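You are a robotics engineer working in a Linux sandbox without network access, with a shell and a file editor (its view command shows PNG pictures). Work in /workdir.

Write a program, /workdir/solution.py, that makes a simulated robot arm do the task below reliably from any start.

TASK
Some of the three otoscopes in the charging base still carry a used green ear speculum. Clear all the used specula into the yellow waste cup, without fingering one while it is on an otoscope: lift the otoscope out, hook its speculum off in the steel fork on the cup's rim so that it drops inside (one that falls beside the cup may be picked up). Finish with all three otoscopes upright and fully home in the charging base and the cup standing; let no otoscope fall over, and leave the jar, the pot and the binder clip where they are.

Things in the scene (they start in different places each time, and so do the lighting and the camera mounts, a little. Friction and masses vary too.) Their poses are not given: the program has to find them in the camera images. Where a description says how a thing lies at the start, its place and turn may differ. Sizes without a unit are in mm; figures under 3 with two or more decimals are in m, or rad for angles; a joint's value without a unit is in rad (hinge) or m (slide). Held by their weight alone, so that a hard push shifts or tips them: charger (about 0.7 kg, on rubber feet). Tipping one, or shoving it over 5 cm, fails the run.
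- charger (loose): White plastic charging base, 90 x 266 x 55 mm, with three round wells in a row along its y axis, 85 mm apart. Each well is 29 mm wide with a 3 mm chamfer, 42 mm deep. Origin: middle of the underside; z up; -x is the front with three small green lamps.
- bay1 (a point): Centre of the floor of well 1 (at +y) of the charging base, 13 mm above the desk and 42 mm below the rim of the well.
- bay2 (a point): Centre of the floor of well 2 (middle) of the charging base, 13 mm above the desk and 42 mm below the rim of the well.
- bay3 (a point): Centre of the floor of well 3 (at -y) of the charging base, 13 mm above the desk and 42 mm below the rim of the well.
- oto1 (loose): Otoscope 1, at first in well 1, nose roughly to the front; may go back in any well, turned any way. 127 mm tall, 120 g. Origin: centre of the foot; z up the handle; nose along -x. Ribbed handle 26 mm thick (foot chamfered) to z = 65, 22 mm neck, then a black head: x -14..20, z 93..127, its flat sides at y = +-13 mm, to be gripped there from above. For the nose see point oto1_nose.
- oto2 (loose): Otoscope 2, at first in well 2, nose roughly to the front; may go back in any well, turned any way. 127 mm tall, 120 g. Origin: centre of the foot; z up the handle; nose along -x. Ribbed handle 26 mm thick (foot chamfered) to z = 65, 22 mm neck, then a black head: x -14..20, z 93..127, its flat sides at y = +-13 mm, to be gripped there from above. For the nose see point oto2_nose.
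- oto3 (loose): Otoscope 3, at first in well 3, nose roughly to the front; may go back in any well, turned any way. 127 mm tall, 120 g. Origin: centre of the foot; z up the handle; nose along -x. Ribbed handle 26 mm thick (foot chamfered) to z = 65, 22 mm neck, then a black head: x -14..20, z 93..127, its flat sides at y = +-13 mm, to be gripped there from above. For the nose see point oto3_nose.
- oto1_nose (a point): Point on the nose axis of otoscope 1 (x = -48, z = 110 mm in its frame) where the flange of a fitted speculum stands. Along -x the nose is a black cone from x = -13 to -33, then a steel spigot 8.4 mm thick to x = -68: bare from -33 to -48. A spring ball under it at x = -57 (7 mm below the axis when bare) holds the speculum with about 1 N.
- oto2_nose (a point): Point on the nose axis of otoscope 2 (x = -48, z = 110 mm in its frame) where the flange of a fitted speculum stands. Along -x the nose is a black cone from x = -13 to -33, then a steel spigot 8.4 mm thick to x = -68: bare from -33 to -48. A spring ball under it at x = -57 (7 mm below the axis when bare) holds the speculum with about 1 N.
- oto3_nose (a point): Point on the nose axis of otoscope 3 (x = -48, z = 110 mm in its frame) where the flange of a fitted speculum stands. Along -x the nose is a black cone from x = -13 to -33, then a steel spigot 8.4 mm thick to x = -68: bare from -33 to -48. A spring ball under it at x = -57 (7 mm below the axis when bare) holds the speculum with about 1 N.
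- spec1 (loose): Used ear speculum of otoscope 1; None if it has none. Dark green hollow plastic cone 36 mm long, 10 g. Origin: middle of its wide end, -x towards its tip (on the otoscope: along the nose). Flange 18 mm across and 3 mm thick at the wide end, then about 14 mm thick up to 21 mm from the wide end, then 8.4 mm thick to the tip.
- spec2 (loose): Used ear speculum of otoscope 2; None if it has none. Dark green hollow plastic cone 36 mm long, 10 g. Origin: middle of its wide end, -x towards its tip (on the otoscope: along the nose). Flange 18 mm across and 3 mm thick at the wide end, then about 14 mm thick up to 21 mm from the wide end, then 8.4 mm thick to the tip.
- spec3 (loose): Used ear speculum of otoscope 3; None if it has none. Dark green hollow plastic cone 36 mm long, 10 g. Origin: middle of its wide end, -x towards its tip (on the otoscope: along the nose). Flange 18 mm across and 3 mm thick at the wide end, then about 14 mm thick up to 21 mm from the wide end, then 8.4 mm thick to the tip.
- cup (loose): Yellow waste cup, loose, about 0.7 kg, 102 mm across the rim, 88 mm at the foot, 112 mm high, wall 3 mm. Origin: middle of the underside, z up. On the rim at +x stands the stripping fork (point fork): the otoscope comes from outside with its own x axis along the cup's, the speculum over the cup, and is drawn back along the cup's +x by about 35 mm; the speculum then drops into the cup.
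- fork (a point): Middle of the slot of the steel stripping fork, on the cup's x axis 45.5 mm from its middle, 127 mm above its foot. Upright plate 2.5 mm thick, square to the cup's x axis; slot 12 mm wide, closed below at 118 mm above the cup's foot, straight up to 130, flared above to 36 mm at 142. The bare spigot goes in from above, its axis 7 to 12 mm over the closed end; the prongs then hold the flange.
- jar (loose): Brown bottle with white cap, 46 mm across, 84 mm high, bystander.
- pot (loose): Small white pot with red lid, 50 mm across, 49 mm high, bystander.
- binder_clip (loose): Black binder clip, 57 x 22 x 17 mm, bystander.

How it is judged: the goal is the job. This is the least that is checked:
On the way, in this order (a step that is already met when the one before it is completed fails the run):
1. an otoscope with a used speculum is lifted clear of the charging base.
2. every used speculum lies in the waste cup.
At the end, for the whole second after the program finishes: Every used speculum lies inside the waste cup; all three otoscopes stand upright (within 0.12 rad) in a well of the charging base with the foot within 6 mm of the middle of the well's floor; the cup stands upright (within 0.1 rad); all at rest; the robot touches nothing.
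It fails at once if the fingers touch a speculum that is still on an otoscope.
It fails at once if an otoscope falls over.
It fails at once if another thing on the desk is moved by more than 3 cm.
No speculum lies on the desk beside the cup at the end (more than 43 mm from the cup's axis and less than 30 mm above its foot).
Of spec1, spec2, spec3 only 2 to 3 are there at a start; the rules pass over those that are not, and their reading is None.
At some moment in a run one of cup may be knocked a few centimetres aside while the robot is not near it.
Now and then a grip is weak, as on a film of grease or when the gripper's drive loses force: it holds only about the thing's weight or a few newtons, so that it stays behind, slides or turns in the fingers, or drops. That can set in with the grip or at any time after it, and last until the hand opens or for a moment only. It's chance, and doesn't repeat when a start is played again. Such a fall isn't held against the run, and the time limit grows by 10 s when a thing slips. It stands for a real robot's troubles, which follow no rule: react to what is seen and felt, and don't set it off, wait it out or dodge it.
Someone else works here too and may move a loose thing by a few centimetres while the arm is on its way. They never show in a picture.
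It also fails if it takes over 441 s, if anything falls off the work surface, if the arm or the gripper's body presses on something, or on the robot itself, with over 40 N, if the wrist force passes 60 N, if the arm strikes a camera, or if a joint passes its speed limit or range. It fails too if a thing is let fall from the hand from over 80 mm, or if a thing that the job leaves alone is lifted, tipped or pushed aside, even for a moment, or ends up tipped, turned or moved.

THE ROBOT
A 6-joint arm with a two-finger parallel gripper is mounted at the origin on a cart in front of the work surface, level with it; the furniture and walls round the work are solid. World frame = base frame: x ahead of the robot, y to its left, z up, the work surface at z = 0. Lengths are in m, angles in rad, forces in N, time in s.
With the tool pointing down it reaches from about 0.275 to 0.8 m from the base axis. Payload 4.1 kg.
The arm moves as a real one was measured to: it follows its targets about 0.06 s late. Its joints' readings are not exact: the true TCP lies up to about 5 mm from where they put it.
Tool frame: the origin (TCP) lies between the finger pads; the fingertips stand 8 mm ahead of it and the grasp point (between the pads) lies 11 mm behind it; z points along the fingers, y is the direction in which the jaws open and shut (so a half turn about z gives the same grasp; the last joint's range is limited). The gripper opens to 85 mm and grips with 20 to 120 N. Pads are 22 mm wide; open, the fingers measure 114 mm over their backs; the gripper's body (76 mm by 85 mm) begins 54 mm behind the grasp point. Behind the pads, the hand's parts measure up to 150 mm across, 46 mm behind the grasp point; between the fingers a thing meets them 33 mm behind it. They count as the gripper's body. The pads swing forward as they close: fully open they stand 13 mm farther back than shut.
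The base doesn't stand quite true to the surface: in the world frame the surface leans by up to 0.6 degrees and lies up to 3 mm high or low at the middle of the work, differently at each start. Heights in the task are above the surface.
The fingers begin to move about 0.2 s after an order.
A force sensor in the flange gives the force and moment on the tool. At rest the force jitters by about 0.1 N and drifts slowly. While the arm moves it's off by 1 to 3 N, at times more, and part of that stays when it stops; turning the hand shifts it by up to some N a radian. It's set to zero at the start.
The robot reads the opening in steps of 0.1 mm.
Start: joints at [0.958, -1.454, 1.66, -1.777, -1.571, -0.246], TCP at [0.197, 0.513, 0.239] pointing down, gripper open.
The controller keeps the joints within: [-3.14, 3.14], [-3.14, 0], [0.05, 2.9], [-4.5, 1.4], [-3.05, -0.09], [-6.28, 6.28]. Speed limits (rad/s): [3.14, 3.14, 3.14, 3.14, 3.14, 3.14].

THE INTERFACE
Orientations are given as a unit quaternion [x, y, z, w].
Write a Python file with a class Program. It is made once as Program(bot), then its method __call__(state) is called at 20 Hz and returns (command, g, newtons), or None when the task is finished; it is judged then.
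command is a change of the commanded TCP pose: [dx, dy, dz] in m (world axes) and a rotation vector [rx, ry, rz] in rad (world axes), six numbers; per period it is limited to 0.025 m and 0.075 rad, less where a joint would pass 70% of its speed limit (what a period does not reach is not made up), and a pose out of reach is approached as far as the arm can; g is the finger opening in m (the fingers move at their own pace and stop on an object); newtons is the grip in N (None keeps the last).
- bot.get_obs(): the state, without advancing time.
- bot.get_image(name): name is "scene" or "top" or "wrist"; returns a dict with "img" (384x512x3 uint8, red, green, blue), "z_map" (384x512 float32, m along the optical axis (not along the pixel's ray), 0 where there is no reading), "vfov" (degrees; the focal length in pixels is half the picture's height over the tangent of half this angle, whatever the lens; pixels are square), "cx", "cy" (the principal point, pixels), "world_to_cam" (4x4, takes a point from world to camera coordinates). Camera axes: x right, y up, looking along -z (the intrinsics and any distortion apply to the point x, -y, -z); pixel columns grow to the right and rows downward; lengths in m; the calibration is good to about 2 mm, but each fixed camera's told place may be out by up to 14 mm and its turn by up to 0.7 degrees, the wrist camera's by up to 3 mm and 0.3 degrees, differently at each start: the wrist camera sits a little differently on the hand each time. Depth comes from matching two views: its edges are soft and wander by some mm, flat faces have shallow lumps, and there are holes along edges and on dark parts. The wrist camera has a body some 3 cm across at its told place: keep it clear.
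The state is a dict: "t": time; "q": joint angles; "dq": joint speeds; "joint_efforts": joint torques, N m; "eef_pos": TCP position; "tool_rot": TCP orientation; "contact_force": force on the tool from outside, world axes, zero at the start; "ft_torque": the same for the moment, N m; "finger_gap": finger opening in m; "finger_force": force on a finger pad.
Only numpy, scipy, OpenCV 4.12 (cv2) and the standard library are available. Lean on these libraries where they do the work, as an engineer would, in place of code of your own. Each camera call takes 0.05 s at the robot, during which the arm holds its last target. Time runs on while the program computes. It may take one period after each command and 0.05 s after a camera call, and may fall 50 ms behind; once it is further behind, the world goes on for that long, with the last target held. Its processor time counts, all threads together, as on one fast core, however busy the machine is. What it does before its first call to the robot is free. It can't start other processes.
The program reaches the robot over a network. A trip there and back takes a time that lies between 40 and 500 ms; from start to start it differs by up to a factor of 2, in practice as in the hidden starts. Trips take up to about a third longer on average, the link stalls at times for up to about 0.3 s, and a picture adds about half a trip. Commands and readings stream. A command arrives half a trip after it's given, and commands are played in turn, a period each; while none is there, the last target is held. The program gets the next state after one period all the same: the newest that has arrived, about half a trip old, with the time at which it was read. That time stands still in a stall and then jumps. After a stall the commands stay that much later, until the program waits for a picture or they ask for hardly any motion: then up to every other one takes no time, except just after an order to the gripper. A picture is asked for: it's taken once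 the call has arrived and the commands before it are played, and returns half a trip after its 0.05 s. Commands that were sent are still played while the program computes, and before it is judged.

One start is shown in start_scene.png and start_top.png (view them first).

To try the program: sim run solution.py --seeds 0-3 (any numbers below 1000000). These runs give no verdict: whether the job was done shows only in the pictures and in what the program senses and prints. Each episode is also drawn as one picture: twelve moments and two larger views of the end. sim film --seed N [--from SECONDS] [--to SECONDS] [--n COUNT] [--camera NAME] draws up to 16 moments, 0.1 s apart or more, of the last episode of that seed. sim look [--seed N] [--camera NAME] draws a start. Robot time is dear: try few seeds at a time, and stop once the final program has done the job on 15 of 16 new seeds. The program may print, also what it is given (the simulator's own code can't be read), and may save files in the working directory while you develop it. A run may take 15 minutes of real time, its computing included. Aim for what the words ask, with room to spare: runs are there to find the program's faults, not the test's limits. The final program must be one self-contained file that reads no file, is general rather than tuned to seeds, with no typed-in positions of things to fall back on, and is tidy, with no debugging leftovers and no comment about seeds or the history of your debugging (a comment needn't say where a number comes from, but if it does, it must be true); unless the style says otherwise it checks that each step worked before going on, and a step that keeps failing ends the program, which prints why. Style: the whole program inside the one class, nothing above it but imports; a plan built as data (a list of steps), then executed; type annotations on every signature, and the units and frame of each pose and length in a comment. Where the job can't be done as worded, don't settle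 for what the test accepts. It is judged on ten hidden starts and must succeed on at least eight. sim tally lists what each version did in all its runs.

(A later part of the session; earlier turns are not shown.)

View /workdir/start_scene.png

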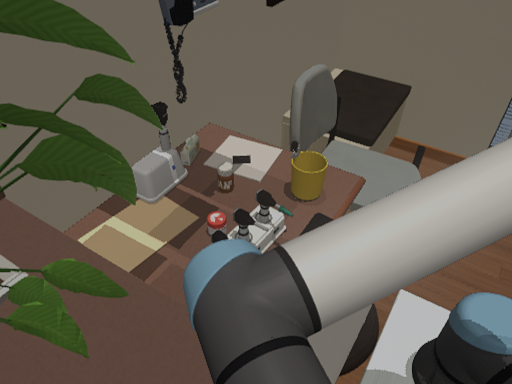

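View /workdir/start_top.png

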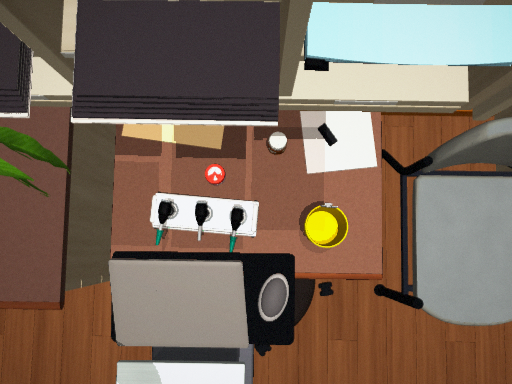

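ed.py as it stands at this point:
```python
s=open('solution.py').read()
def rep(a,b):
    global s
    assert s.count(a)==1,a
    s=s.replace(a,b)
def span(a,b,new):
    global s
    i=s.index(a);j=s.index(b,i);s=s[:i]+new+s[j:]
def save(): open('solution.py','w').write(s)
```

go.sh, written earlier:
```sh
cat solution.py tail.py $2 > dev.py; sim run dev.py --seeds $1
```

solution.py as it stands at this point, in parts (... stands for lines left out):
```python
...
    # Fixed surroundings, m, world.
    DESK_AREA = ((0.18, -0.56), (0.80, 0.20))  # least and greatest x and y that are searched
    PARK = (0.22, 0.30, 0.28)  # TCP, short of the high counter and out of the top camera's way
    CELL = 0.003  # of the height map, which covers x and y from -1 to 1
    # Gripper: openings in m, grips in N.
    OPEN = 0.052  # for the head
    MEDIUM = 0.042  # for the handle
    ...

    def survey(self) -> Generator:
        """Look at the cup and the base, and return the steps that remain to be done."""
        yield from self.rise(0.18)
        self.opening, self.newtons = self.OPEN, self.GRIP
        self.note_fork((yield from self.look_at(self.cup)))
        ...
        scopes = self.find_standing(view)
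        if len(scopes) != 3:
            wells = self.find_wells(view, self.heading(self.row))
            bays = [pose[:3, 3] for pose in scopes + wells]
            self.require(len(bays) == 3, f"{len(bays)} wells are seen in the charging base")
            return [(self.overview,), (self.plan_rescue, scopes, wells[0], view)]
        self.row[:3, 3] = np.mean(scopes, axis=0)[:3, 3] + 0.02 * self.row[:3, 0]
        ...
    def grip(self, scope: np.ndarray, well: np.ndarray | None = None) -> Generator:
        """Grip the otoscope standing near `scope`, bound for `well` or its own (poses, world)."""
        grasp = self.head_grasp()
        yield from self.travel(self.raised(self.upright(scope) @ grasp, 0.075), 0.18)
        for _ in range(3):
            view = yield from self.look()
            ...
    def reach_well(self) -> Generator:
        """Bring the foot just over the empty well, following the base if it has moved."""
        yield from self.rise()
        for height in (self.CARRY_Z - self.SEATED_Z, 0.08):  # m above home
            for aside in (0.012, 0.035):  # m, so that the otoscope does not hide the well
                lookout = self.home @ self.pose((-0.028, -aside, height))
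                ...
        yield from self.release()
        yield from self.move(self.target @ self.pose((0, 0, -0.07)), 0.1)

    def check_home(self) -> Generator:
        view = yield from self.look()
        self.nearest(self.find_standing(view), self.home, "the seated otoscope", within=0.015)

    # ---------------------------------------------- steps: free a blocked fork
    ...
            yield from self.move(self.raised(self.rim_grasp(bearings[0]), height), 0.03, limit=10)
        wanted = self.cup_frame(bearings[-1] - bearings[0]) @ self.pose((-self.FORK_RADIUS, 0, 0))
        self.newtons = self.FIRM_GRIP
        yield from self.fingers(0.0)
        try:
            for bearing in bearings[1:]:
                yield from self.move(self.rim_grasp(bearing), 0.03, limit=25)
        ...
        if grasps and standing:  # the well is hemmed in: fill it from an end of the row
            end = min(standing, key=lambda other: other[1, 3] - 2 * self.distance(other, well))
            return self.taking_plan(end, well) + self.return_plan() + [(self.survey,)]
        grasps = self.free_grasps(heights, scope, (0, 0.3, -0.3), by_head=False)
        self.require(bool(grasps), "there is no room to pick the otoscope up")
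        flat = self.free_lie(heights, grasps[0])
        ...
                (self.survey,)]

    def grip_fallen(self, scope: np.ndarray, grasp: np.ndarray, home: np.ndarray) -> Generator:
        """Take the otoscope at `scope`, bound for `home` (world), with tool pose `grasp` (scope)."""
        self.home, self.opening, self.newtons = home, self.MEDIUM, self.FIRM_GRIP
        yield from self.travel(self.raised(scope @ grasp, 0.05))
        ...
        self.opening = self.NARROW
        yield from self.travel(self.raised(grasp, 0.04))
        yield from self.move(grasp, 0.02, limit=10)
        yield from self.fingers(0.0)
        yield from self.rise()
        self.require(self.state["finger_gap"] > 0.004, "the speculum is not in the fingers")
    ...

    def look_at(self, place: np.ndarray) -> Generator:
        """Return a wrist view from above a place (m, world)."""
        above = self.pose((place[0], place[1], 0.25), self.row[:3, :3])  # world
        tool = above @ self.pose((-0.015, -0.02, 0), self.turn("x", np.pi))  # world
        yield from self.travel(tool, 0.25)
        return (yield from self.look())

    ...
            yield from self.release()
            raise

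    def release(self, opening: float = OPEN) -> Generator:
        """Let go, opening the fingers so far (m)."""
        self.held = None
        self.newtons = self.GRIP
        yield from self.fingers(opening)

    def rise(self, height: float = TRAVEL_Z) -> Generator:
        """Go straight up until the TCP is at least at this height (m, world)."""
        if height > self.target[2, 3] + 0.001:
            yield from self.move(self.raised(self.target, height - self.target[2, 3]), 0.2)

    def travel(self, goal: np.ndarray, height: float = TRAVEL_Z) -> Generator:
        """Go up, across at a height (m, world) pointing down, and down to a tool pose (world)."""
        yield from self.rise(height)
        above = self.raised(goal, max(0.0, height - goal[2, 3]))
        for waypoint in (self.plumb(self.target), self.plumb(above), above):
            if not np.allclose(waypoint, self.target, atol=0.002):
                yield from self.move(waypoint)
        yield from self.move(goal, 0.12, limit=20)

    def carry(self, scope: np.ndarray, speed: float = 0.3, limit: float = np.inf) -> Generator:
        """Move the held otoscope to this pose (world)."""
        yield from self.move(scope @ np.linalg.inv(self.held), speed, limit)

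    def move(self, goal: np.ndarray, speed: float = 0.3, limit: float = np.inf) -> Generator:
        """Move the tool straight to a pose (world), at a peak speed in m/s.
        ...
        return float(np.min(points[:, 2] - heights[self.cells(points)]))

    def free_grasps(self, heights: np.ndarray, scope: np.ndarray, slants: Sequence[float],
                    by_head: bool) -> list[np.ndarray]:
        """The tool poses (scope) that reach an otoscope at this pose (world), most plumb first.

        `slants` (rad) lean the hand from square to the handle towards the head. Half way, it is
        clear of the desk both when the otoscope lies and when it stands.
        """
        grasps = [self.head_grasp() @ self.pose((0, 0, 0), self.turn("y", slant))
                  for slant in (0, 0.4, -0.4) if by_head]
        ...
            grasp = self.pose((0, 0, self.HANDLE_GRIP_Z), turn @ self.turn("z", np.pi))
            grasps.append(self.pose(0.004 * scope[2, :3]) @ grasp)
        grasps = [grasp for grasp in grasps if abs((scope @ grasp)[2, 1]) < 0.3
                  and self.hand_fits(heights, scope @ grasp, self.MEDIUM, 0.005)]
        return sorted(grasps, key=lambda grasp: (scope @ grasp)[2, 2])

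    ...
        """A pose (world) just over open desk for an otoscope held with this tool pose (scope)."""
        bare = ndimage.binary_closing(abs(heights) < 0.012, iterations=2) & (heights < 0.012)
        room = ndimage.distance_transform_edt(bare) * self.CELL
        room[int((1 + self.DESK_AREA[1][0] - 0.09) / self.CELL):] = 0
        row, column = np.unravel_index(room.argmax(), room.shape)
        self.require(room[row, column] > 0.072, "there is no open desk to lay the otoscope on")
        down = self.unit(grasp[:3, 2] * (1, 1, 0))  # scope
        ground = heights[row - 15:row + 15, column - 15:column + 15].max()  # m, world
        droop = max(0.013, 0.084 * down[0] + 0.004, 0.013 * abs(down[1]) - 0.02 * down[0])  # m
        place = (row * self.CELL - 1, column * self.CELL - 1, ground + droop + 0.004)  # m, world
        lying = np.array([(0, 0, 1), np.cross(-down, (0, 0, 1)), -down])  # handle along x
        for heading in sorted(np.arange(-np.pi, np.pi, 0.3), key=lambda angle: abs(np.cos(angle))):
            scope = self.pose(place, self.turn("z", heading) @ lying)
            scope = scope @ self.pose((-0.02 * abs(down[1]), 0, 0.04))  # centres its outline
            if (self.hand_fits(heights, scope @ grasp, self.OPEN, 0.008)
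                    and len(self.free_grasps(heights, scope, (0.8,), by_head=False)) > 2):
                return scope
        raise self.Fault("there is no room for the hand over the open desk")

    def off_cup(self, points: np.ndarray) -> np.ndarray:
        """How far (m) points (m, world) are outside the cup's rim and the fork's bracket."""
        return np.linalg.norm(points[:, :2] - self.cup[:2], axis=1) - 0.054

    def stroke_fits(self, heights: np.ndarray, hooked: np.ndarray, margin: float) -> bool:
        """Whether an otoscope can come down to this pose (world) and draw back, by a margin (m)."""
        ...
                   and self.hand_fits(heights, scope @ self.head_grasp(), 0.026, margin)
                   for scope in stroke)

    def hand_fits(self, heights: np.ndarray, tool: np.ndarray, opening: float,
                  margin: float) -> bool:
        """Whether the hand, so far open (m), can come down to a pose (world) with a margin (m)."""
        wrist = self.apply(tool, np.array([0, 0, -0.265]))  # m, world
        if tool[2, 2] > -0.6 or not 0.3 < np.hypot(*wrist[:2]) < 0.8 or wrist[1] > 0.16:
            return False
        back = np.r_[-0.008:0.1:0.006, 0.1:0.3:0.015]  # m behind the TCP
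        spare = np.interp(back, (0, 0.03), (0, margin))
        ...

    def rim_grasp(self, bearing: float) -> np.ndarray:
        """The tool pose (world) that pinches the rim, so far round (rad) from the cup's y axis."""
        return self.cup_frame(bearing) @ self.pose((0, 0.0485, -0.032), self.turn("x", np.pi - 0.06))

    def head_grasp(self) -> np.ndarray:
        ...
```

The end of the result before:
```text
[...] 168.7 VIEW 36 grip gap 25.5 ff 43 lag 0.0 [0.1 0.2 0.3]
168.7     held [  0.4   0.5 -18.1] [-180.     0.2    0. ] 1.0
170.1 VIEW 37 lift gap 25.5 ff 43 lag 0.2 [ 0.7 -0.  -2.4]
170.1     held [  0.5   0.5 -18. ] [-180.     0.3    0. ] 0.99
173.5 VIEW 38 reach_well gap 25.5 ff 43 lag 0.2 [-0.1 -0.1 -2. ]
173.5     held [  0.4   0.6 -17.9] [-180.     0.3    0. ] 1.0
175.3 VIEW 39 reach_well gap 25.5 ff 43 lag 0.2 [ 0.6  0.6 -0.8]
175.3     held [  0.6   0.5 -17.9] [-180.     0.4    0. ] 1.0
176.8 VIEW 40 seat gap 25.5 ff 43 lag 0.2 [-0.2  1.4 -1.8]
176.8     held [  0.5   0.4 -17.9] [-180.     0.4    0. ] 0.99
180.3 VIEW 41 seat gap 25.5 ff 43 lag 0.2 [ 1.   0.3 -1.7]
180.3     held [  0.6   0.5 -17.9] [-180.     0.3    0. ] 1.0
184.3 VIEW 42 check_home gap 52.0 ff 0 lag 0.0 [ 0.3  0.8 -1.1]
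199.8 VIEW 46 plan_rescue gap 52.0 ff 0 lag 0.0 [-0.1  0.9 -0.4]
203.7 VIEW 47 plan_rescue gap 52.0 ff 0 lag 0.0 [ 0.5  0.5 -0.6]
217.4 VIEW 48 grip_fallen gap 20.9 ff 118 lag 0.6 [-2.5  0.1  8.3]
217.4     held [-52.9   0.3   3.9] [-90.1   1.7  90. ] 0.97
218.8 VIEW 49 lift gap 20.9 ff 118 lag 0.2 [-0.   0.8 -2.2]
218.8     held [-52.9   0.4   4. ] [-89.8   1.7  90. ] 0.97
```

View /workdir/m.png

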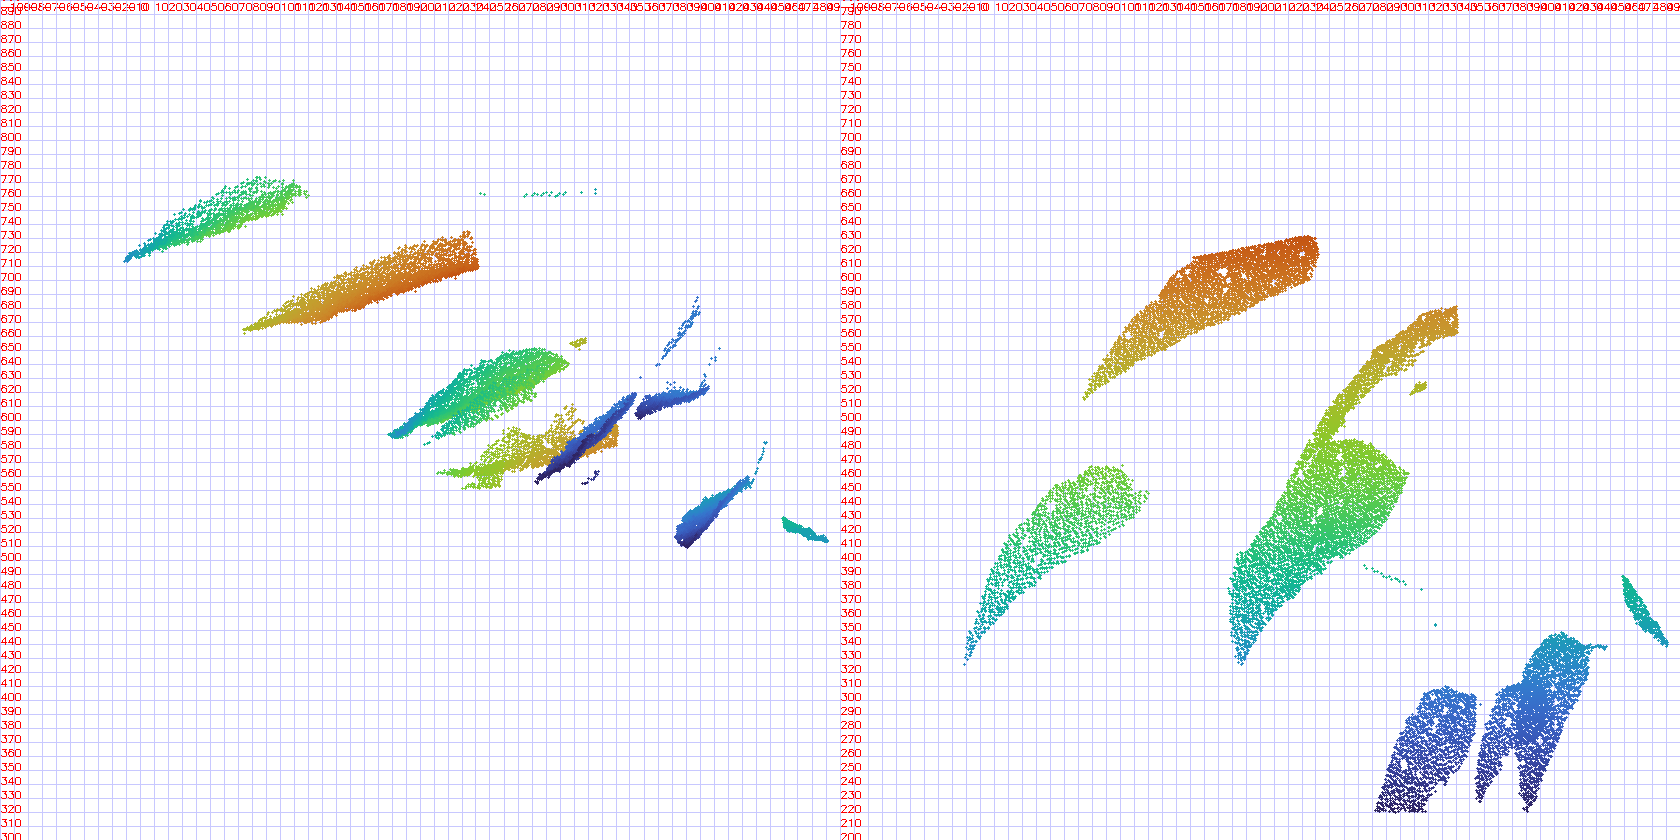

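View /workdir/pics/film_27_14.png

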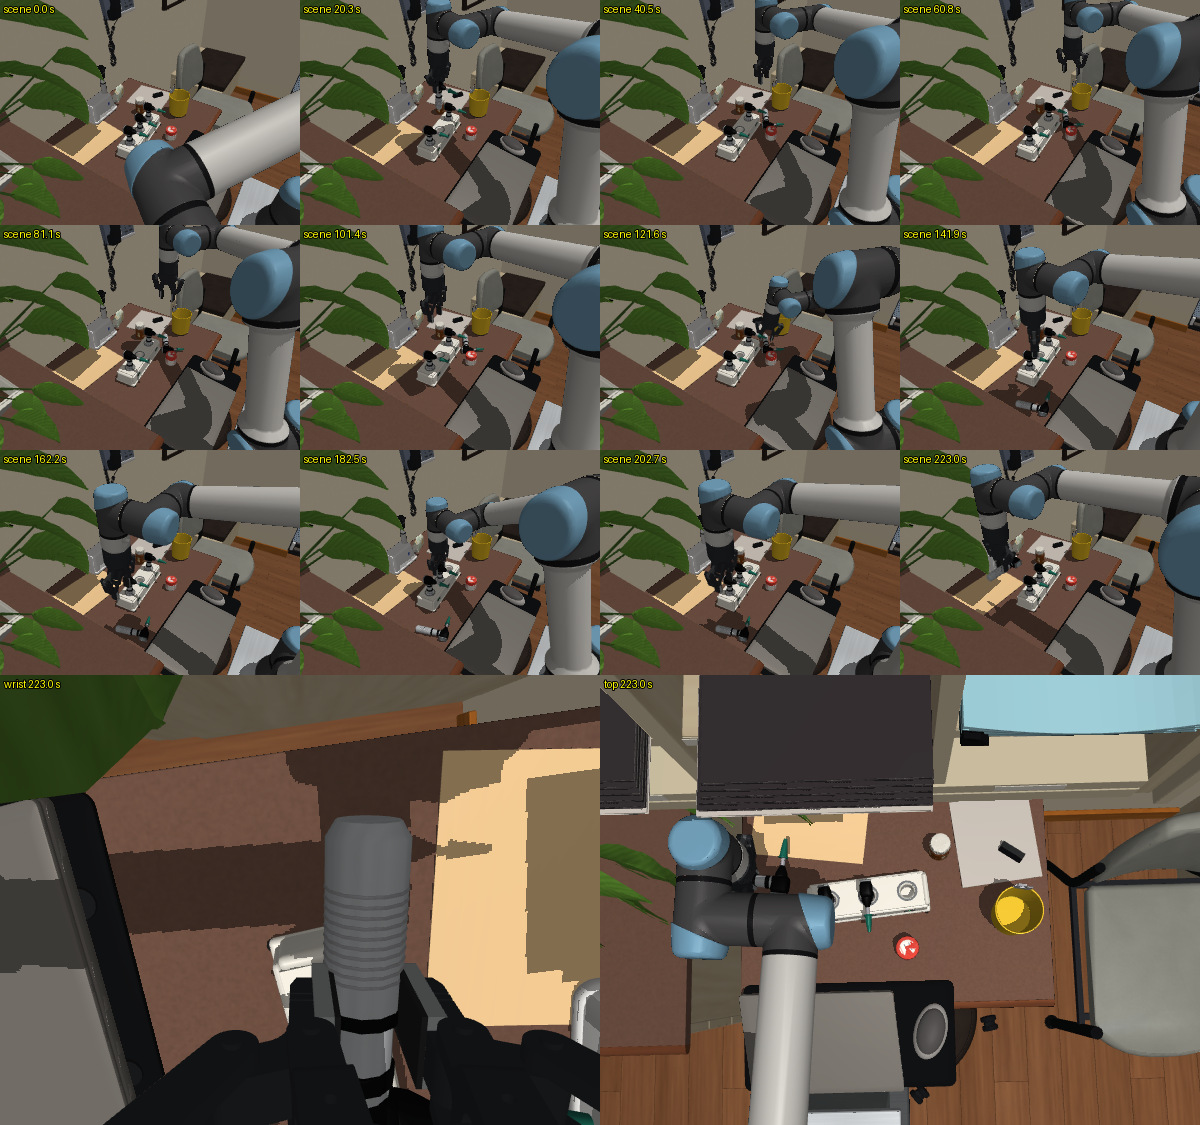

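```bash
cd /workdir; python3 - <<'E'
from ed import *
rep("    CELL = 0.003  # of the height map, which covers x and y from -1 to 1\n","""    PLANT_SIDE = (0.81, 0.59, 0.0)  # unit vector towards the leaves that overhang the desk
    PLANT_EDGE = 0.57  # how far along it they begin
    LOW_Z = 0.18  # TCP height up to which the wrist stays under the leaf nearest the base
    CELL = 0.003  # of the height map, which covers x and y from -1 to 1
""")
rep("self.rise(0.18)","self.rise(self.LOW_Z)")
rep("self.upright(scope) @ grasp, 0.075), 0.18)","self.upright(scope) @ grasp, 0.07), self.LOW_Z)")
span('    def rise(','    def carry(','''    def rise(self, height: float = TRAVEL_Z) -> Generator:
        """Go up, veering away from the plant, until the TCP is at least so high (m, world)."""
        top = self.at_height(self.target, height)
        if not np.allclose(top[:2, 3], self.target[:2, 3]) and self.target[2, 3] < self.LOW_Z:
            yield from self.move(self.at_height(self.target, self.LOW_Z), 0.15)
        if height > self.target[2, 3] + 0.001:
            yield from self.move(top, 0.2)

    def travel(self, goal: np.ndarray, height: float = TRAVEL_Z) -> Generator:
        """Go up, across at a height (m, world) pointing down, and down to a tool pose (world)."""
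        yield from self.rise(height)
        for waypoint in (self.plumb(self.target), self.plumb(goal), goal):
            waypoint = self.at_height(waypoint, height)
            if not np.allclose(waypoint, self.target, atol=0.002):
                yield from self.move(waypoint)
        yield from self.move(goal, 0.12, limit=20)

''')
rep("yield from self.travel(tool, 0.25)","yield from self.travel(self.at_height(tool, 0.25), 0.25)")
rep("self.pose((place[0], place[1], 0.25), self.row[:3, :3])","self.pose(place, self.row[:3, :3])")
span('        for height in (self.CARRY_Z - self.SEATED_Z, 0.08)','    def seat','''        for aside in (-0.008, 0.1):  # m along the scope's y: the otoscope may hide the well
            lookout = self.home @ self.pose((-0.008, aside, 0)) @ np.linalg.inv(self.held)
            yield from self.move(self.at_height(lookout, self.TRAVEL_Z))
            wells = self.find_wells((yield from self.look_holding()), self.heading(self.home))
            if wells:
                break
        self.home = self.nearest(wells, self.home, "the empty well")
        yield from self.move(self.at_height(self.home @ np.linalg.inv(self.held), self.TRAVEL_Z))
        yield from self.carry(self.home @ self.pose((-0.028, -0.01, 0.065)), 0.12, limit=20)
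        wells = self.find_wells((yield from self.look_holding()), self.heading(self.home))
        self.home = self.nearest(wells, self.home, "the empty well", within=0.03)
        yield from self.carry(self.raised(self.home, 0.052), 0.1, limit=15)

''')
rep('''        if tool[2, 2] > -0.6 or not 0.3 < np.hypot(*wrist[:2]) < 0.8 or wrist[1] > 0.16:
''','''        in_reach = tool[2, 2] < -0.6 and 0.3 < np.hypot(*wrist[:2]) < 0.83 and wrist[1] < 0.16
        if not in_reach or self.into_plant(tool) > 0:
''')
rep('''    def hand_fits(''','''    def into_plant(self, tool: np.ndarray) -> float:
        """How far (m) wrist or camera, with room to spare, pass the leaves at a pose (world)."""
        parts = self.apply(tool, np.array([(0, 0, -0.265), (0.07, -0.02, -0.135)]))  # m, world
        return float(np.max(parts @ self.PLANT_SIDE + (0.075, 0.04)) - self.PLANT_EDGE)

    def at_height(self, tool: np.ndarray, height: float) -> np.ndarray:
        """The tool pose (world) at this z (m, world), drawn back from the plant if it is high."""
        back = max(0.0, self.into_plant(tool)) / self.PLANT_SIDE[0] if height > self.LOW_Z else 0.0
        return self.pose((-back, 0, height - tool[2, 3])) @ tool

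    def hand_fits(''')
span("        room[int((1 + self.DESK_AREA","    def off_cup",'''        room[int((1 + self.DESK_AREA[1][0] - 0.09) / self.CELL):] = 0
        cells = 8 * np.argwhere(room[::8, ::8] > 0.072)
        down = self.unit(grasp[:3, 2] * (1, 1, 0))  # scope
        droop = max(0.013, 0.084 * down[0] + 0.004, 0.013 * abs(down[1]) - 0.02 * down[0])  # m
        lying = np.array([(0, 0, 1), np.cross(-down, (0, 0, 1)), -down])  # handle along world x
        headings = sorted(np.arange(-np.pi, np.pi, 0.4), key=lambda angle: abs(np.cos(angle)))
        for row, column in sorted(cells, key=lambda cell: -room[tuple(cell)]):
            ground = heights[row - 15:row + 15, column - 15:column + 15].max()  # m, world
            place = (row * self.CELL - 1, column * self.CELL - 1, ground + droop + 0.004)  # world
            if np.dot(place, self.PLANT_SIDE) > self.PLANT_EDGE - 0.11:
                continue
            for heading in headings:
                scope = self.pose(place, self.turn("z", heading) @ lying)
                scope = scope @ self.pose((-0.02 * abs(down[1]), 0, 0.04))  # centres its outline
                if (self.hand_fits(heights, scope @ grasp, self.OPEN, 0.008)
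                        and len(self.free_grasps(heights, scope, (0.8,), margin=0.015)) > 2):
                    return scope
        raise self.Fault("there is no open desk to lay the otoscope on")

''')
rep("by_head: bool) ->","margin: float = 0.005, by_head: bool = False) ->")
rep("self.MEDIUM, 0.005)]","self.MEDIUM, margin)]")
rep("(0, 0.3, -0.3), by_head=False)","(0, 0.3, -0.3))")
rep("lies and when it stands.\n","lies and when it stands. The margin is in m.\n")
span('''        yield from self.fingers(0.0)
        self.held, self.gripped''','    def release','''        opening, newtons = self.opening, self.newtons
        for tries_left in (2, 1, 0):
            self.newtons = newtons
            yield from self.fingers(0.0)
            self.held, self.gripped, self.slipping = np.linalg.inv(grasp), None, False
            try:
                yield from self.look_holding()
                self.require_good_grip()
                return
            except self.Fault as fault:
                yield from self.release(opening)
                if not (self.slipping and tries_left):
                    raise
                print(f"{self.state['t']:.1f} s: gripping again: {fault}")

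''')
rep('"""Take the otoscope at `scope`, bound for `home` (world), with tool pose `grasp` (scope)."""','"""Take the otoscope at `scope`, bound for `home` (world), by tool pose `grasp` (scope)."""')
rep('''        return self.cup_frame(bearing) @ self.pose((0, 0.0485, -0.032), self.turn("x", np.pi - 0.06))''','''        pinch = self.pose((0, 0.0485, -0.032), self.turn("x", np.pi - 0.06))  # cup
        return self.cup_frame(bearing) @ pinch''')
rep('''            bays = [pose[:3, 3] for pose in scopes + wells]
            self.require(len(bays) == 3, f"{len(bays)} wells are seen in the charging base")''','''            self.require(len(scopes + wells) == 3, "the base's three wells are not all seen")''')
rep('''    def check_home(self) -> Generator:
''','''    def check_home(self) -> Generator:
        """See that the otoscope stands upright and fully down in its well."""
''')
save()
E
sed -n '/def carry/,$p' solution.py;  awk 'length>100{print FILENAME": "FNR}' solution.py; rm -rf d/r*; sh go.sh 4;  sh go.sh 13-14 t_drop.py
```

```text
    def carry(self, scope: np.ndarray, speed: float = 0.3, limit: float = np.inf) -> Generator:
        """Move the held otoscope to this pose (world)."""
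        yield from self.move(scope @ np.linalg.inv(self.held), speed, limit)

    def move(self, goal: np.ndarray, speed: float = 0.3, limit: float = np.inf) -> Generator:
        """Move the tool straight to a pose (world), at a peak speed in m/s.

        Fails if the wrist force changes by more than `limit` N on the way.
        """
        start, force = self.target, self.state["contact_force"]
        travel = goal[:3, 3] - start[:3, 3]
        quaternion = Rotation.from_matrix(goal[:3, :3] @ start[:3, :3].T).as_quat(canonical=True)
        spin = 2 * np.arctan2(quaternion[2], quaternion[3])  # about world z
        swing = np.arctan2(goal[1, 3], goal[0, 3]) - np.arctan2(start[1, 3], start[0, 3])
        last_joint = self.state["q"][5] + swing - spin
        if abs(last_joint) > 5.3 and abs(spin) > 0.5:  # go the other way round
            spin += 2 * np.pi * np.sign(last_joint)
        spun = self.turn("z", spin) @ start[:3, :3]
        tilt = Rotation.from_matrix(spun.T @ goal[:3, :3]).as_rotvec()  # tool axes
        seconds = max(np.linalg.norm(travel) / speed, abs(spin) / 1.2, np.linalg.norm(tilt) / 0.5)
        count = int(np.pi / 2 * seconds / self.PERIOD) + 4
        for share in (1 - np.cos(np.linspace(0, np.pi, count + 1)[1:])) / 2:
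            tilted = start[:3, :3] @ Rotation.from_rotvec(share * tilt).as_matrix()
            step = self.pose(start[:3, 3] + share * travel, self.turn("z", share * spin) @ tilted)
            turn = Rotation.from_matrix(step[:3, :3] @ self.target[:3, :3].T).as_rotvec()
            command = np.r_[step[:3, 3] - self.target[:3, 3], turn]
            self.target = step
            yield command, self.opening, self.newtons
            pressed = np.linalg.norm(self.state["contact_force"] - force)
            self.require(pressed < limit, f"met {pressed:.0f} N on the way")
            yield from self.feel_held()

    # ------------------------------------------------------------ perception

    def make_view(self, picture: dict, on_wrist: bool) -> SimpleNamespace:
        """Turn a picture into points (m, desk frame, NaN without depth) and colour masks.

        The view also holds the `desk` and `tool` poses (world) and the `eye` (m, desk frame).
        """
        tool = self.tool_pose()
        camera = np.linalg.inv(picture["world_to_cam"])
        if on_wrist:
            camera[:3, 3] += tool[:3, :3] @ self.camera_shift
        depth = picture["z_map"]
        focal = len(depth) / 2 / np.tan(np.radians(picture["vfov"]) / 2)
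        rows, columns = np.indices(depth.shape)
        rays = np.dstack([(columns - picture["cx"]) / focal, (picture["cy"] - rows) / focal,
                          -np.ones(depth.shape)])
        points = self.apply(camera, rays * np.where(depth > 0, depth, np.nan)[..., None])
        hue, saturation, value = cv2.split(cv2.cvtColor(picture["img"], cv2.COLOR_RGB2HSV))
        wood = ((hue < 13) | (hue > 172)) & (saturation > 40) & (abs(points[..., 2]) < 0.025)
        desk = self.fit_desk(points[wood][::23])
        level = np.linalg.inv(desk)
        spread = cv2.morphologyEx(depth, cv2.MORPH_GRADIENT, np.ones((3, 3), np.uint8))
        return SimpleNamespace(
            tool=tool, desk=desk, eye=self.apply(level, camera[:3, 3]),
            points=self.apply(level, points), rays=rays @ (level @ camera)[:3, :3].T,
            smooth=(depth > 0) & (spread < 0.04 * depth),
            yellow=(hue > 20) & (hue < 36) & (saturation > 140) & (value > 35),
            green=(hue > 68) & (hue < 96) & (saturation > 80) & (value > 22),
            grey=saturation < 70, dark=value < 70)

    def fit_desk(self, points: np.ndarray) -> np.ndarray:
        """The pose (world) of the desk frame, from points on the desk top (m, world)."""
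        self.require(len(points) > 100, "the desk is not seen")
        design = np.c_[points[:, :2], np.ones(len(points))]
        start = (0, 0, np.median(points[:, 2]))
        slope_x, slope_y, height = least_squares(lambda plane: design @ plane - points[:, 2], start,
                                                 loss="cauchy", f_scale=0.0015).x
        return self.pose((0, 0, height), Rotation.from_rotvec((slope_y, -slope_x, 0)).as_matrix())

    def seen_from(self, frame: np.ndarray, view: SimpleNamespace, mask: np.ndarray) -> np.ndarray:
        """The view's masked points (m) in the frame that has this pose (world)."""
        return self.apply(np.linalg.inv(frame) @ view.desk, view.points[mask])

    def on_desk(self, view: SimpleNamespace) -> np.ndarray:
        """Mask of the pixels that show the desk or what stands on it."""
        low, high = self.DESK_AREA
        return np.all((view.points > (*low, -0.02)) & (view.points < (*high, 0.155)), axis=-1)

    def cup_mask(self, view: SimpleNamespace) -> np.ndarray:
        """Mask of the yellow pixels that belong to the cup."""
        yellow = view.yellow & self.on_desk(view) & (view.points[..., 2] > 0.005)
        self.require(yellow.sum() > 100, "the cup is not seen")
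        middle = np.median(view.points[yellow], axis=0)
        return yellow & (np.linalg.norm(view.points[..., :2] - middle[:2], axis=-1) < 0.1)

    def rough_cup(self, view: SimpleNamespace) -> np.ndarray:
        """The middle (m, world) of what is seen of the cup."""
        middle = np.percentile(view.points[self.cup_mask(view)], [2, 98], axis=0).mean(axis=0)
        return self.apply(view.desk, middle)

    def rough_row(self, view: SimpleNamespace) -> np.ndarray:
        """The pose (world) of the row of otoscopes, from the top view."""
        height = view.points[..., 2]
        apart = np.linalg.norm(view.points[..., :2] - self.cup[:2], axis=-1) > 0.06
        area = self.on_desk(view) & apart
        base = ndimage.binary_opening(area & (abs(height - self.WELL_RIM) < 0.008), np.ones((5, 5)))
        base = ndimage.binary_dilation(base, iterations=8)
        tall = [view.points[blob][:, :2] for blob in self.blobs(area & (height > 0.108), 50, 3)
                if np.sum(blob & base) > 20]
        tall = [points for points in tall if np.ptp(points, axis=0).max() < 0.16]
        self.require(len(tall) >= 2, "the otoscopes are not seen")
        middles = np.array([points.mean(axis=0) for points in tall])
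        front = np.linalg.eigh(np.cov(middles.T))[1][:, 0]
        heading = np.arctan2(front[1], front[0]) + np.pi * (front[0] > 0)
        turn = self.turn("z", heading) if self.row is None else self.row[:3, :3]
        return self.pose((*middles.mean(axis=0), self.SEATED_Z), turn)

    def find_cup(self, view: SimpleNamespace) -> np.ndarray:
        """The x and y (m, desk frame) of the cup's axis, from a cone fitted to its wall."""
        wall = view.points[self.cup_mask(view) & view.smooth]
        wall = wall[(wall[:, 2] > 0.025) & (wall[:, 2] < 0.105)][::5]
        self.require(len(wall) > 150, "the cup is not seen")

        def off_wall(centre: np.ndarray) -> np.ndarray:
            outward = wall[:, :2] - centre
            outside = np.sum(outward * (view.eye - wall)[:, :2], axis=1) > 0.003 * view.eye[2]
            radius = 0.0415 + 0.048 * wall[:, 2] + 0.0035 * outside
            return np.linalg.norm(outward, axis=1) - radius

        start, _ = cv2.minEnclosingCircle(wall[:, :2].astype(np.float32))
        cone = least_squares(off_wall, start, loss="cauchy", f_scale=0.001)
        self.require(np.median(abs(cone.fun)) < 0.0015, "the cup is not seen standing upright")
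        return cone.x

    def find_fork(self, view: SimpleNamespace) -> np.ndarray:
        """The fork pose (world), from the plate's outline turned about the cup's axis."""
        height, axis = view.points[..., 2], self.find_cup(view)
        steel = view.points[view.grey & (height > 0.119) & (height < 0.145)] - (*axis, 0)
        steel = steel[abs(np.hypot(steel[:, 0], steel[:, 1]) - 0.047) < 0.005]
        self.require(len(steel) > 40, "the fork is not seen")

        def misfit(bearing: float) -> float:
            x, y, z = (steel @ self.turn("z", bearing)).T
            slot = np.interp(z, (0.131, 0.142), (0.006, 0.016))  # half its width, m
            beside = np.maximum(np.maximum(slot - abs(y), abs(y) - 0.0185) + 0.0005, 0)
            return float(np.minimum(beside**2 + 0.2 * (x - 0.0445) ** 2, 0.003**2).mean())

        bearing = min(np.arange(0, 2 * np.pi, 0.05), key=misfit)
        bearing = min(bearing + np.arange(-0.06, 0.06, 0.002), key=misfit)
        cup = self.pose((*axis, self.SLOT_Z), self.turn("z", bearing + np.pi))
        return view.desk @ cup @ self.pose((-self.FORK_RADIUS, 0, 0))

    def find_wells(self, view: SimpleNamespace, heading: float) -> list[np.ndarray]:
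        """For each empty well, the pose (world) of an otoscope home in it with this heading."""
        height = view.points[..., 2]
        cut = self.WELL_RIM - 0.003  # the foot of the chamfer, m, desk frame
        section = (view.eye + view.rays * (cut - view.eye[2]) / view.rays[..., 2:])[..., :2]
        wells = []
        for blob in self.blobs((height < cut) & (height > 0.006), 250):
            outline = cv2.convexHull(section[blob].astype(np.float32) * 1000)  # mm
            centre, radius = cv2.minEnclosingCircle(outline)
            if not 12.5 < radius < 18 or cv2.contourArea(outline) < 0.7 * np.pi * radius**2:
                continue
            collar = abs(np.linalg.norm(1000 * section - centre, axis=-1) - 22) < 2
            if np.mean(abs(height[collar] - self.WELL_RIM) < 0.003) > 0.4:
                place = (centre[0] / 1000, centre[1] / 1000, self.SEATED_Z)
                wells.append(view.desk @ self.pose(place, self.turn("z", heading)))
        return wells

    def find_standing(self, view: SimpleNamespace) -> list[np.ndarray]:
        """The poses (world) of the otoscopes that stand upright and home in the base."""
        height = view.points[..., 2]
        upper = view.smooth & (height > 0.06) & (height < 0.152)
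        scopes = []
        for head in self.blobs(upper & (height > 0.134), 120, bridge=9):
            middle = (*np.median(view.points[head][:, :2], axis=0), self.SEATED_Z)
            near = view.points[upper & (np.linalg.norm(view.points - middle, axis=-1) < 0.05)][::5]
            guesses = [self.pose(middle, self.turn("z", heading)) @ self.pose((0.003, 0, 0))
                       for heading in np.arange(0, 2 * np.pi, 0.1)]
            guess = max(guesses, key=lambda pose: np.sum(
                self.off_scope(self.apply(np.linalg.inv(pose), near), False) < 0.002))
            scope, share = self.fit_scope(view.points[upper], view.green[upper], guess)
            seated = abs(scope[2, 3] - self.SEATED_Z) < 0.004 and scope[2, 2] > 0.993
            scope = view.desk @ scope
            if share > 0.7 and seated and all(self.distance(scope, s) > 0.03 for s in scopes):
                scopes.append(scope)
        return scopes

    def find_held(self, view: SimpleNamespace) -> np.ndarray | None:
        """The pose (tool) of the otoscope between the fingers, or None if none fits there."""
        mask = view.smooth & ~view.yellow
        points = self.seen_from(view.tool, view, mask)
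        between = (abs(points[:, 1]) < 0.012) & (np.linalg.norm(points, axis=1) < 0.1)
        between &= abs(view.points[mask][:, 2] - self.WELL_RIM) > 0.003  # not the base's top
        between &= view.points[mask][:, 2] > 0.006  # nor the desk
        points, green = points[between], view.green[mask][between]
        best, most = None, 200
        for slide, pitch in product((0, 0.012, 0.024, 0.036, -0.01), (0, 0.2, -0.2, 0.4, -0.4)):
            guess = self.pose((0, 0, slide), self.turn("y", pitch)) @ self.held
            scope, share = self.fit_scope(points, green, guess, free=(0, 1, 2, 4))
            off = self.off_scope(self.apply(np.linalg.inv(scope), points), green.sum() > 100)
            count = np.sum(abs(off) < 0.0015)
            if share > 0.6 and count > most:
                best, most = scope, 1.05 * count
                if count > 0.75 * len(points):
                    break
        return best

    def has_speculum(self, view: SimpleNamespace, scope: np.ndarray) -> bool:
        """Whether there is green on the nose of the otoscope at this pose (world)."""
        x, y, z = self.seen_from(scope, view, view.green).T
        return bool(np.sum((abs(x - 0.065) < 0.025) & (np.hypot(y, z) < 0.013)) > 40)

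    def fit_scope(self, points: np.ndarray, green: np.ndarray, guess: np.ndarray,
                  free: Sequence[int] = range(6)) -> tuple[np.ndarray, float]:
        """Fit the otoscope's shape to those points (m) that are near a guessed pose.

        Points and poses share one frame; `free` picks among the shifts along and the turns about
        its axes. Returns the pose and the share of those points that lie on the shape.
        """
        near = self.off_scope(self.apply(np.linalg.inv(guess), points), True) < 0.009
        if near.sum() < 200:
            return guess, 0.0
        loaded = green[near].sum() > 40
        points = points[near][::near.sum() // 1200 + 1]

        def moved(values: np.ndarray) -> np.ndarray:
            motion = np.zeros(6)  # m; the turns as the arc at 0.05 m
            motion[list(free)] = values
            turn = Rotation.from_rotvec(motion[3:] / 0.05).as_matrix()
            return self.pose(guess[:3, 3] + motion[:3], turn @ guess[:3, :3])

        def residuals(values: np.ndarray) -> np.ndarray:
            off = self.off_scope(self.apply(np.linalg.inv(moved(values)), points), loaded)
            return 1000 * np.r_[off, 0.3 * values]  # mm

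        values = np.zeros(len(free))
        for scale in (3.0, 0.7):  # mm
            fit = least_squares(residuals, values, loss="cauchy", f_scale=scale, x_scale=0.003,
                                ftol=1e-4, max_nfev=20)
            values = fit.x
        return moved(values), float(np.mean(abs(fit.fun) < 2.0))

    @staticmethod
    def off_scope(points: np.ndarray, loaded: bool) -> np.ndarray:
        """Roughly the signed distance (m) from points (m, scope frame) to the otoscope."""
        x, y, z = 1000 * points.T  # mm, as are the sizes below

        def capped(side: np.ndarray, end: np.ndarray) -> np.ndarray:
            outside = np.hypot(np.maximum(side, 0), np.maximum(end, 0))
            return outside + np.minimum(np.maximum(side, end), 0)

        stations, radii = [13, 21, 33, 33.5], [12.2, 10.4, 5.2, 4.2]
        if loaded:
            stations, radii = stations + [47, 48, 51, 52, 84], radii + [4.2, 8.6, 8.6, 7.2, 3.6]
        nose = capped(np.hypot(y, z) - np.interp(x, stations, radii),
                      np.maximum(5 - x, x - (84 if loaded else 68)))
        oval = np.cbrt(abs(y / 13) ** 3 + abs(z / 17.2) ** 3) + 1e-6
        taper = np.interp(x, (-16, -10, 6, 14), (1.8, 0, 0, 2.2))
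        head = capped(np.hypot(y, z) * (1 - 1 / oval) + taper, abs(x + 3) - 17)
< truncated lines 253-305 >
....from_rotvec(np.outer(np.arange(0, 2 * np.pi, 0.08), down))
            _, nose = best_ridge(head, around.apply(self.unit(np.cross(down, (0, 0, 1)))),
                                 np.linspace(0.035, 0.065, 4), 0.005)
            scope = self.pose(head, np.c_[nose, np.cross(nose, down), -down])
            for _ in range(2):
                scope, share = self.fit_scope(points, green, scope)
            local = self.apply(np.linalg.inv(scope), points)
            x, _, z = local[abs(self.off_scope(local, False)) < 0.0015].T
            whole = np.sum(x > 0.03) > 30 and np.sum(z < -0.06) > 150
            if whole and share > 0.7 and len(x) > most:
                best, most = view.desk @ scope, len(x)
        return best

    def strays_in(self, view: SimpleNamespace) -> list[np.ndarray]:
        """The points (m, world) of each speculum that lies outside the cup."""
        cup, least = (self.rough_cup(view), 15) if view is self.top else (self.cup, 70)
        apart = np.linalg.norm(view.points[..., :2] - cup[:2], axis=-1) > 0.044
        low = self.on_desk(view) & (view.points[..., 2] < 0.09)
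        return [self.apply(view.desk, view.points[blob])
                for blob in self.blobs(view.green & apart & low, least)]

    def stray_grasp(self, points: np.ndarray, views: list[SimpleNamespace]) -> np.ndarray:
        """A free tool pose (world) across the speculum that has these points (m, world)."""
        speculum = cKDTree(points)
        heights = self.height_map(
            views, lambda others: speculum.query(others, distance_upper_bound=0.03)[0])
        along = np.linalg.eigh(np.cov(points[:, :2].T))[1][:, 1]
        middle = np.r_[points[:, :2].mean(axis=0), np.percentile(points[:, 2], 90) - 0.011]
        for slant, twist, shift, flip, up in product(
                (0, 0.25, -0.25, 0.45, -0.45, 0.65, -0.65), (0, 0.3, -0.3, 0.6, -0.6),
                (0, 0.005, -0.005, 0.01, -0.01), (0, np.pi), (0.0005, 0.0025)):
            heading = np.arctan2(along[1], along[0]) + twist + flip
            turn = Rotation.from_euler("ZXY", (heading, np.pi, slant)).as_matrix()
            lowest = self.pose(middle + (*(shift * along), up), turn)  # edge of the fingertips
            grasp = lowest @ self.pose((0.011 * np.sign(slant), 0, -0.008))
            if self.hand_fits(heights, grasp, self.NARROW, 0.004):
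                return grasp
        raise self.Fault("there is no room to pick up the speculum beside the cup")

    # ------------------------------------------------------------- clearance

    def height_map(self, views: list[SimpleNamespace], off_wanted: Callable,
                   ceiling: float = 0.22) -> np.ndarray:
        """World z (m) of the surroundings, by cell, without the thing that is to be gripped.

        `off_wanted` gives the distance (m) of points (world) from that thing. Points over the
        ceiling (m, desk frame) are left out. The top view, lined up on the cup, only fills in
        what the wrist views do not show.
        """
        heights = np.full((2, int(2 / self.CELL), int(2 / self.CELL)), -1.0)
        for view in views:
            coarse = view is self.top
            points = view.points[view.smooth & (view.points[..., 2] < ceiling)]
            points = self.apply(view.desk, points)
            if coarse:
                points += (*(self.cup - self.rough_cup(view))[:2], -0.006)
            points = points[off_wanted(points) > (0.02 if coarse else 0.005)]
            np.maximum.at(heights[int(coarse)], self.cells(points), points[:, 2])
        return np.where(heights[0] > -1, heights[0], heights[1])

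    def cells(self, points: np.ndarray) -> tuple:
        """The height map's indices for points (m, world)."""
        return tuple(((np.clip(points[:, :2], -0.99, 0.99) + 1) / self.CELL).astype(int).T)

    def headroom(self, heights: np.ndarray, points: np.ndarray) -> float:
        """The least height (m) of the points (m, world) over the map."""
        return float(np.min(points[:, 2] - heights[self.cells(points)]))

    def free_grasps(self, heights: np.ndarray, scope: np.ndarray, slants: Sequence[float],
                    margin: float = 0.005, by_head: bool = False) -> list[np.ndarray]:
        """The tool poses (scope) that reach an otoscope at this pose (world), most plumb first.

        `slants` (rad) lean the hand from square to the handle towards the head. Half way, it is
        clear of the desk both when the otoscope lies and when it stands. The margin is in m.
        """
        grasps = [self.head_grasp() @ self.pose((0, 0, 0), self.turn("y", slant))
                  for slant in (0, 0.4, -0.4) if by_head]
        for roll, slant in product(np.linspace(-2.1, 2.1, 43), slants):  # never over the nose
            turn = Rotation.from_euler("ZXY", (roll, np.pi, np.pi / 2 - slant)).as_matrix()
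            grasp = self.pose((0, 0, self.HANDLE_GRIP_Z), turn @ self.turn("z", np.pi))
            grasps.append(self.pose(0.004 * scope[2, :3]) @ grasp)
        grasps = [grasp for grasp in grasps if abs((scope @ grasp)[2, 1]) < 0.3
                  and self.hand_fits(heights, scope @ grasp, self.MEDIUM, margin)]
        return sorted(grasps, key=lambda grasp: (scope @ grasp)[2, 2])

    def free_homes(self, heights: np.ndarray, well: np.ndarray, loaded: bool) -> list[np.ndarray]:
        """The turns of this seated pose (all world) in which the nose clears its neighbours."""
        tip = 0.09 if loaded else 0.074  # m, scope, as are the points under the nose
        nose = np.mgrid[0.02:tip:20j, -0.013:0.013:7j, -0.01:-0.01:1j].reshape(3, -1).T
        homes = [well @ self.pose((0, 0, 0), self.turn("z", angle))
                 for angle in sorted(np.arange(-np.pi, np.pi, 0.15), key=abs)]
        return [home for home in homes if self.headroom(heights, self.apply(home, nose)) > 0]

    def free_lie(self, heights: np.ndarray, grasp: np.ndarray) -> np.ndarray:
        """A pose (world) just over open desk for an otoscope held with this tool pose (scope)."""
        bare = ndimage.binary_closing(abs(heights) < 0.012, iterations=2) & (heights < 0.012)
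        room = ndimage.distance_transform_edt(bare) * self.CELL
        room[int((1 + self.DESK_AREA[1][0] - 0.09) / self.CELL):] = 0
        cells = 8 * np.argwhere(room[::8, ::8] > 0.072)
        down = self.unit(grasp[:3, 2] * (1, 1, 0))  # scope
        droop = max(0.013, 0.084 * down[0] + 0.004, 0.013 * abs(down[1]) - 0.02 * down[0])  # m
        lying = np.array([(0, 0, 1), np.cross(-down, (0, 0, 1)), -down])  # handle along world x
        headings = sorted(np.arange(-np.pi, np.pi, 0.4), key=lambda angle: abs(np.cos(angle)))
        for row, column in sorted(cells, key=lambda cell: -room[tuple(cell)]):
            ground = heights[row - 15:row + 15, column - 15:column + 15].max()  # m, world
            place = (row * self.CELL - 1, column * self.CELL - 1, ground + droop + 0.004)  # world
            if np.dot(place, self.PLANT_SIDE) > self.PLANT_EDGE - 0.11:
                continue
            for heading in headings:
                scope = self.pose(place, self.turn("z", heading) @ lying)
                scope = scope @ self.pose((-0.02 * abs(down[1]), 0, 0.04))  # centres its outline
                if (self.hand_fits(heights, scope @ grasp, self.OPEN, 0.008)
                        and len(self.free_grasps(heights, scope, (0.8,), margin=0.015)) > 2):
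                    return scope
        raise self.Fault("there is no open desk to lay the otoscope on")

    def off_cup(self, points: np.ndarray) -> np.ndarray:
        """How far (m) points (m, world) are outside the cup's rim and the fork's bracket."""
        return np.linalg.norm(points[:, :2] - self.cup[:2], axis=1) - 0.054

    def stroke_fits(self, heights: np.ndarray, hooked: np.ndarray, margin: float) -> bool:
        """Whether an otoscope can come down to this pose (world) and draw back, by a margin (m)."""
        x, y, z = np.mgrid[-1:1:11j, -1:1:11j, self.FOOT_Z - 0.004:0:20j].reshape(3, -1)
        handle = np.c_[x * (0.013 + margin), y * (0.013 + margin), z][np.hypot(x, y) <= 1]  # scope
        stroke = [hooked @ self.pose((-back, 0, 0)) for back in np.linspace(0, self.STROKE, 5)]
        return all(self.headroom(heights, self.apply(scope, handle)) > 0
                   and self.hand_fits(heights, scope @ self.head_grasp(), 0.026, margin)
                   for scope in stroke)

    def into_plant(self, tool: np.ndarray) -> float:
        """How far (m) wrist or camera, with room to spare, pass the leaves at a pose (world)."""
        parts = self.apply(tool, np.array([(0, 0, -0.265), (0.07, -0.02, -0.135)]))  # m, world
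        return float(np.max(parts @ self.PLANT_SIDE + (0.075, 0.04)) - self.PLANT_EDGE)

    def at_height(self, tool: np.ndarray, height: float) -> np.ndarray:
        """The tool pose (world) at this z (m, world), drawn back from the plant if it is high."""
        back = max(0.0, self.into_plant(tool)) / self.PLANT_SIDE[0] if height > self.LOW_Z else 0.0
        return self.pose((-back, 0, height - tool[2, 3])) @ tool

    def hand_fits(self, heights: np.ndarray, tool: np.ndarray, opening: float,
                  margin: float) -> bool:
        """Whether the hand, so far open (m), can come down to a pose (world) with a margin (m)."""
        wrist = self.apply(tool, np.array([0, 0, -0.265]))  # m, world
        in_reach = tool[2, 2] < -0.6 and 0.3 < np.hypot(*wrist[:2]) < 0.83 and wrist[1] < 0.16
        if not in_reach or self.into_plant(tool) > 0:
            return False
        back = np.r_[-0.008:0.1:0.006, 0.1:0.3:0.015]  # m behind the TCP
        spare = np.interp(back, (0, 0.03), (0, margin))
        half = opening / 2
        half_x = spare + np.interp(back, (0.03, 0.06, 0.065, 0.2, 0.22),
                                   (0.011, 0.02, 0.038, 0.045, 0.08))
        half_y = spare + np.interp(back, (0.03, 0.045, 0.075, 0.1, 0.12, 0.2, 0.22),
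                                   (half + 0.015, half + 0.036, 0.07, 0.07, 0.045, 0.045, 0.08))
        x, y = np.mgrid[-1:1:9j, -1:1:21j].reshape(2, -1, 1)
        hand = np.stack(np.broadcast_arrays(x * half_x, y * half_y, -back)).reshape(3, -1)
        camera = np.mgrid[0.05:0.095:6j, -0.045:0.045:9j, -0.16:-0.11:6j].reshape(3, -1)
        return self.headroom(heights, self.apply(tool, np.c_[hand, camera].T)) > 0

    # -------------------------------------------------------------- geometry

    def cup_frame(self, angle: float) -> np.ndarray:
        """The pose (world) of the cup frame, turned about the cup's axis by an angle."""
        return self.fork @ self.pose((self.FORK_RADIUS, 0, 0), self.turn("z", angle))

    def rim_grasp(self, bearing: float) -> np.ndarray:
        """The tool pose (world) that pinches the rim, so far round (rad) from the cup's y axis."""
        pinch = self.pose((0, 0.0485, -0.032), self.turn("x", np.pi - 0.06))  # cup
        return self.cup_frame(bearing) @ pinch

    def head_grasp(self) -> np.ndarray:
        """The tool pose (scope) that grips the head from above, the camera over the nose."""
        return self.pose((0, 0, self.HEAD_GRIP_Z), self.turn("x", np.pi))

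    def tool_pose(self) -> np.ndarray:
        """The tool pose as last read (world)."""
        turn = Rotation.from_quat(self.state["tool_rot"]).as_matrix()
        return self.pose(self.state["eef_pos"], turn)

    def raised(self, pose: np.ndarray, height: float) -> np.ndarray:
        """The pose, moved by so many m along the z axis of the frame it is given in."""
        return self.pose((0, 0, height)) @ pose

    def upright(self, pose: np.ndarray) -> np.ndarray:
        """The pose (world) without its lean."""
        return self.pose(pose[:3, 3], self.turn("z", self.heading(pose)))

    def plumb(self, tool: np.ndarray) -> np.ndarray:
        """The tool pose (world), made to point straight down."""
        return self.upright(tool) @ self.pose((0, 0, 0), self.turn("x", np.pi))

    @staticmethod
    def unit(vectors: np.ndarray) -> np.ndarray:
        return vectors / np.linalg.norm(vectors, axis=-1, keepdims=True)

    @staticmethod
    def pose(place: Sequence[float], turn: np.ndarray | None = None) -> np.ndarray:
        """A pose from a place (m) and a rotation matrix."""
        pose = np.eye(4)
        pose[:3, 3] = place
        if turn is not None:
            pose[:3, :3] = turn
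        return pose

    @staticmethod
    def turn(axis: str, angle: float) -> np.ndarray:
        return Rotation.from_euler(axis, angle).as_matrix()

    @staticmethod
    def apply(pose: np.ndarray, points: np.ndarray) -> np.ndarray:
        """Take points (m) from the pose's own frame to the frame that it is given in."""
        return points @ pose[:3, :3].T + pose[:3, 3]

    @staticmethod
    def heading(pose: np.ndarray) -> float:
        """The bearing (rad) of the pose's x axis about z."""
        return float(np.arctan2(pose[1, 0], pose[0, 0]))

    @staticmethod
    def distance(first: np.ndarray, second: np.ndarray) -> float:
        """The distance (m) between the origins of two poses given in one frame."""
        return float(np.linalg.norm(first[:3, 3] - second[:3, 3]))
seed 4: ran (117.45 s, 1.51 s of it while the program computed)
  peaks (forces smoothed over 0.04 s; joint_speed as a share of its limit): {'wrist_N': 4.11, 'joint_speed': 0.51}
  printed:
    /workdir/d/r1751
    Done: three bare otoscopes are home and no speculum is seen outside the cup.
seed 4 drawn, picture: /workdir/pics/film_28_4.png
1 run
seed 13: ran (188.3 s, 8.07 s of it while the program computed)
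  peaks (forces smoothed over 0.04 s; joint_speed as a share of its limit): {'wrist_N': 8.14, 'joint_speed': 0.53}; upsets: ['cup was moved 32 mm at 8.0 s', 'cup knocked at 57.4 s']
  printed:
    /workdir/d/r1511
    ('sight_fork', np.int64(43))
    24.6 s: sight_fork failed: the otoscope has left the fingers
    142.3 s: gripping again: the grip on the otoscope is weak
    145.0 s: gripping again: the grip on the otoscope is weak
    TEST recovered
seed 14: ran (126.32 s, 5.98 s of it while the program computed)
  peaks (forces smoothed over 0.04 s; joint_speed as a share of its limit): {'wrist_N': 3.7, 'joint_speed': 0.5}; upsets: ['cup knocked at 21.6 s']
  printed:
    /workdir/d/r7246
    ('sight_fork', np.int64(51))
    26.5 s: choose_roll failed: the otoscope has left the fingers
    47.1 s: plan_rescue failed: the missing otoscope is not found
    66.4 s: plan_rescue failed: the missing otoscope is not found
    86.0 s: plan_rescue failed: the missing otoscope is not found
    105.4 s: plan_rescue failed: the missing otoscope is not found
    124.8 s: plan_rescue failed: the missing otoscope is not found
    Giving up: plan_rescue failed 5 times, last because the missing otoscope is not found.
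seed 13 drawn, picture: /workdir/pics/film_30_13.png
seed 14 drawn, picture: /workdir/pics/film_30_14.png
2 run
```

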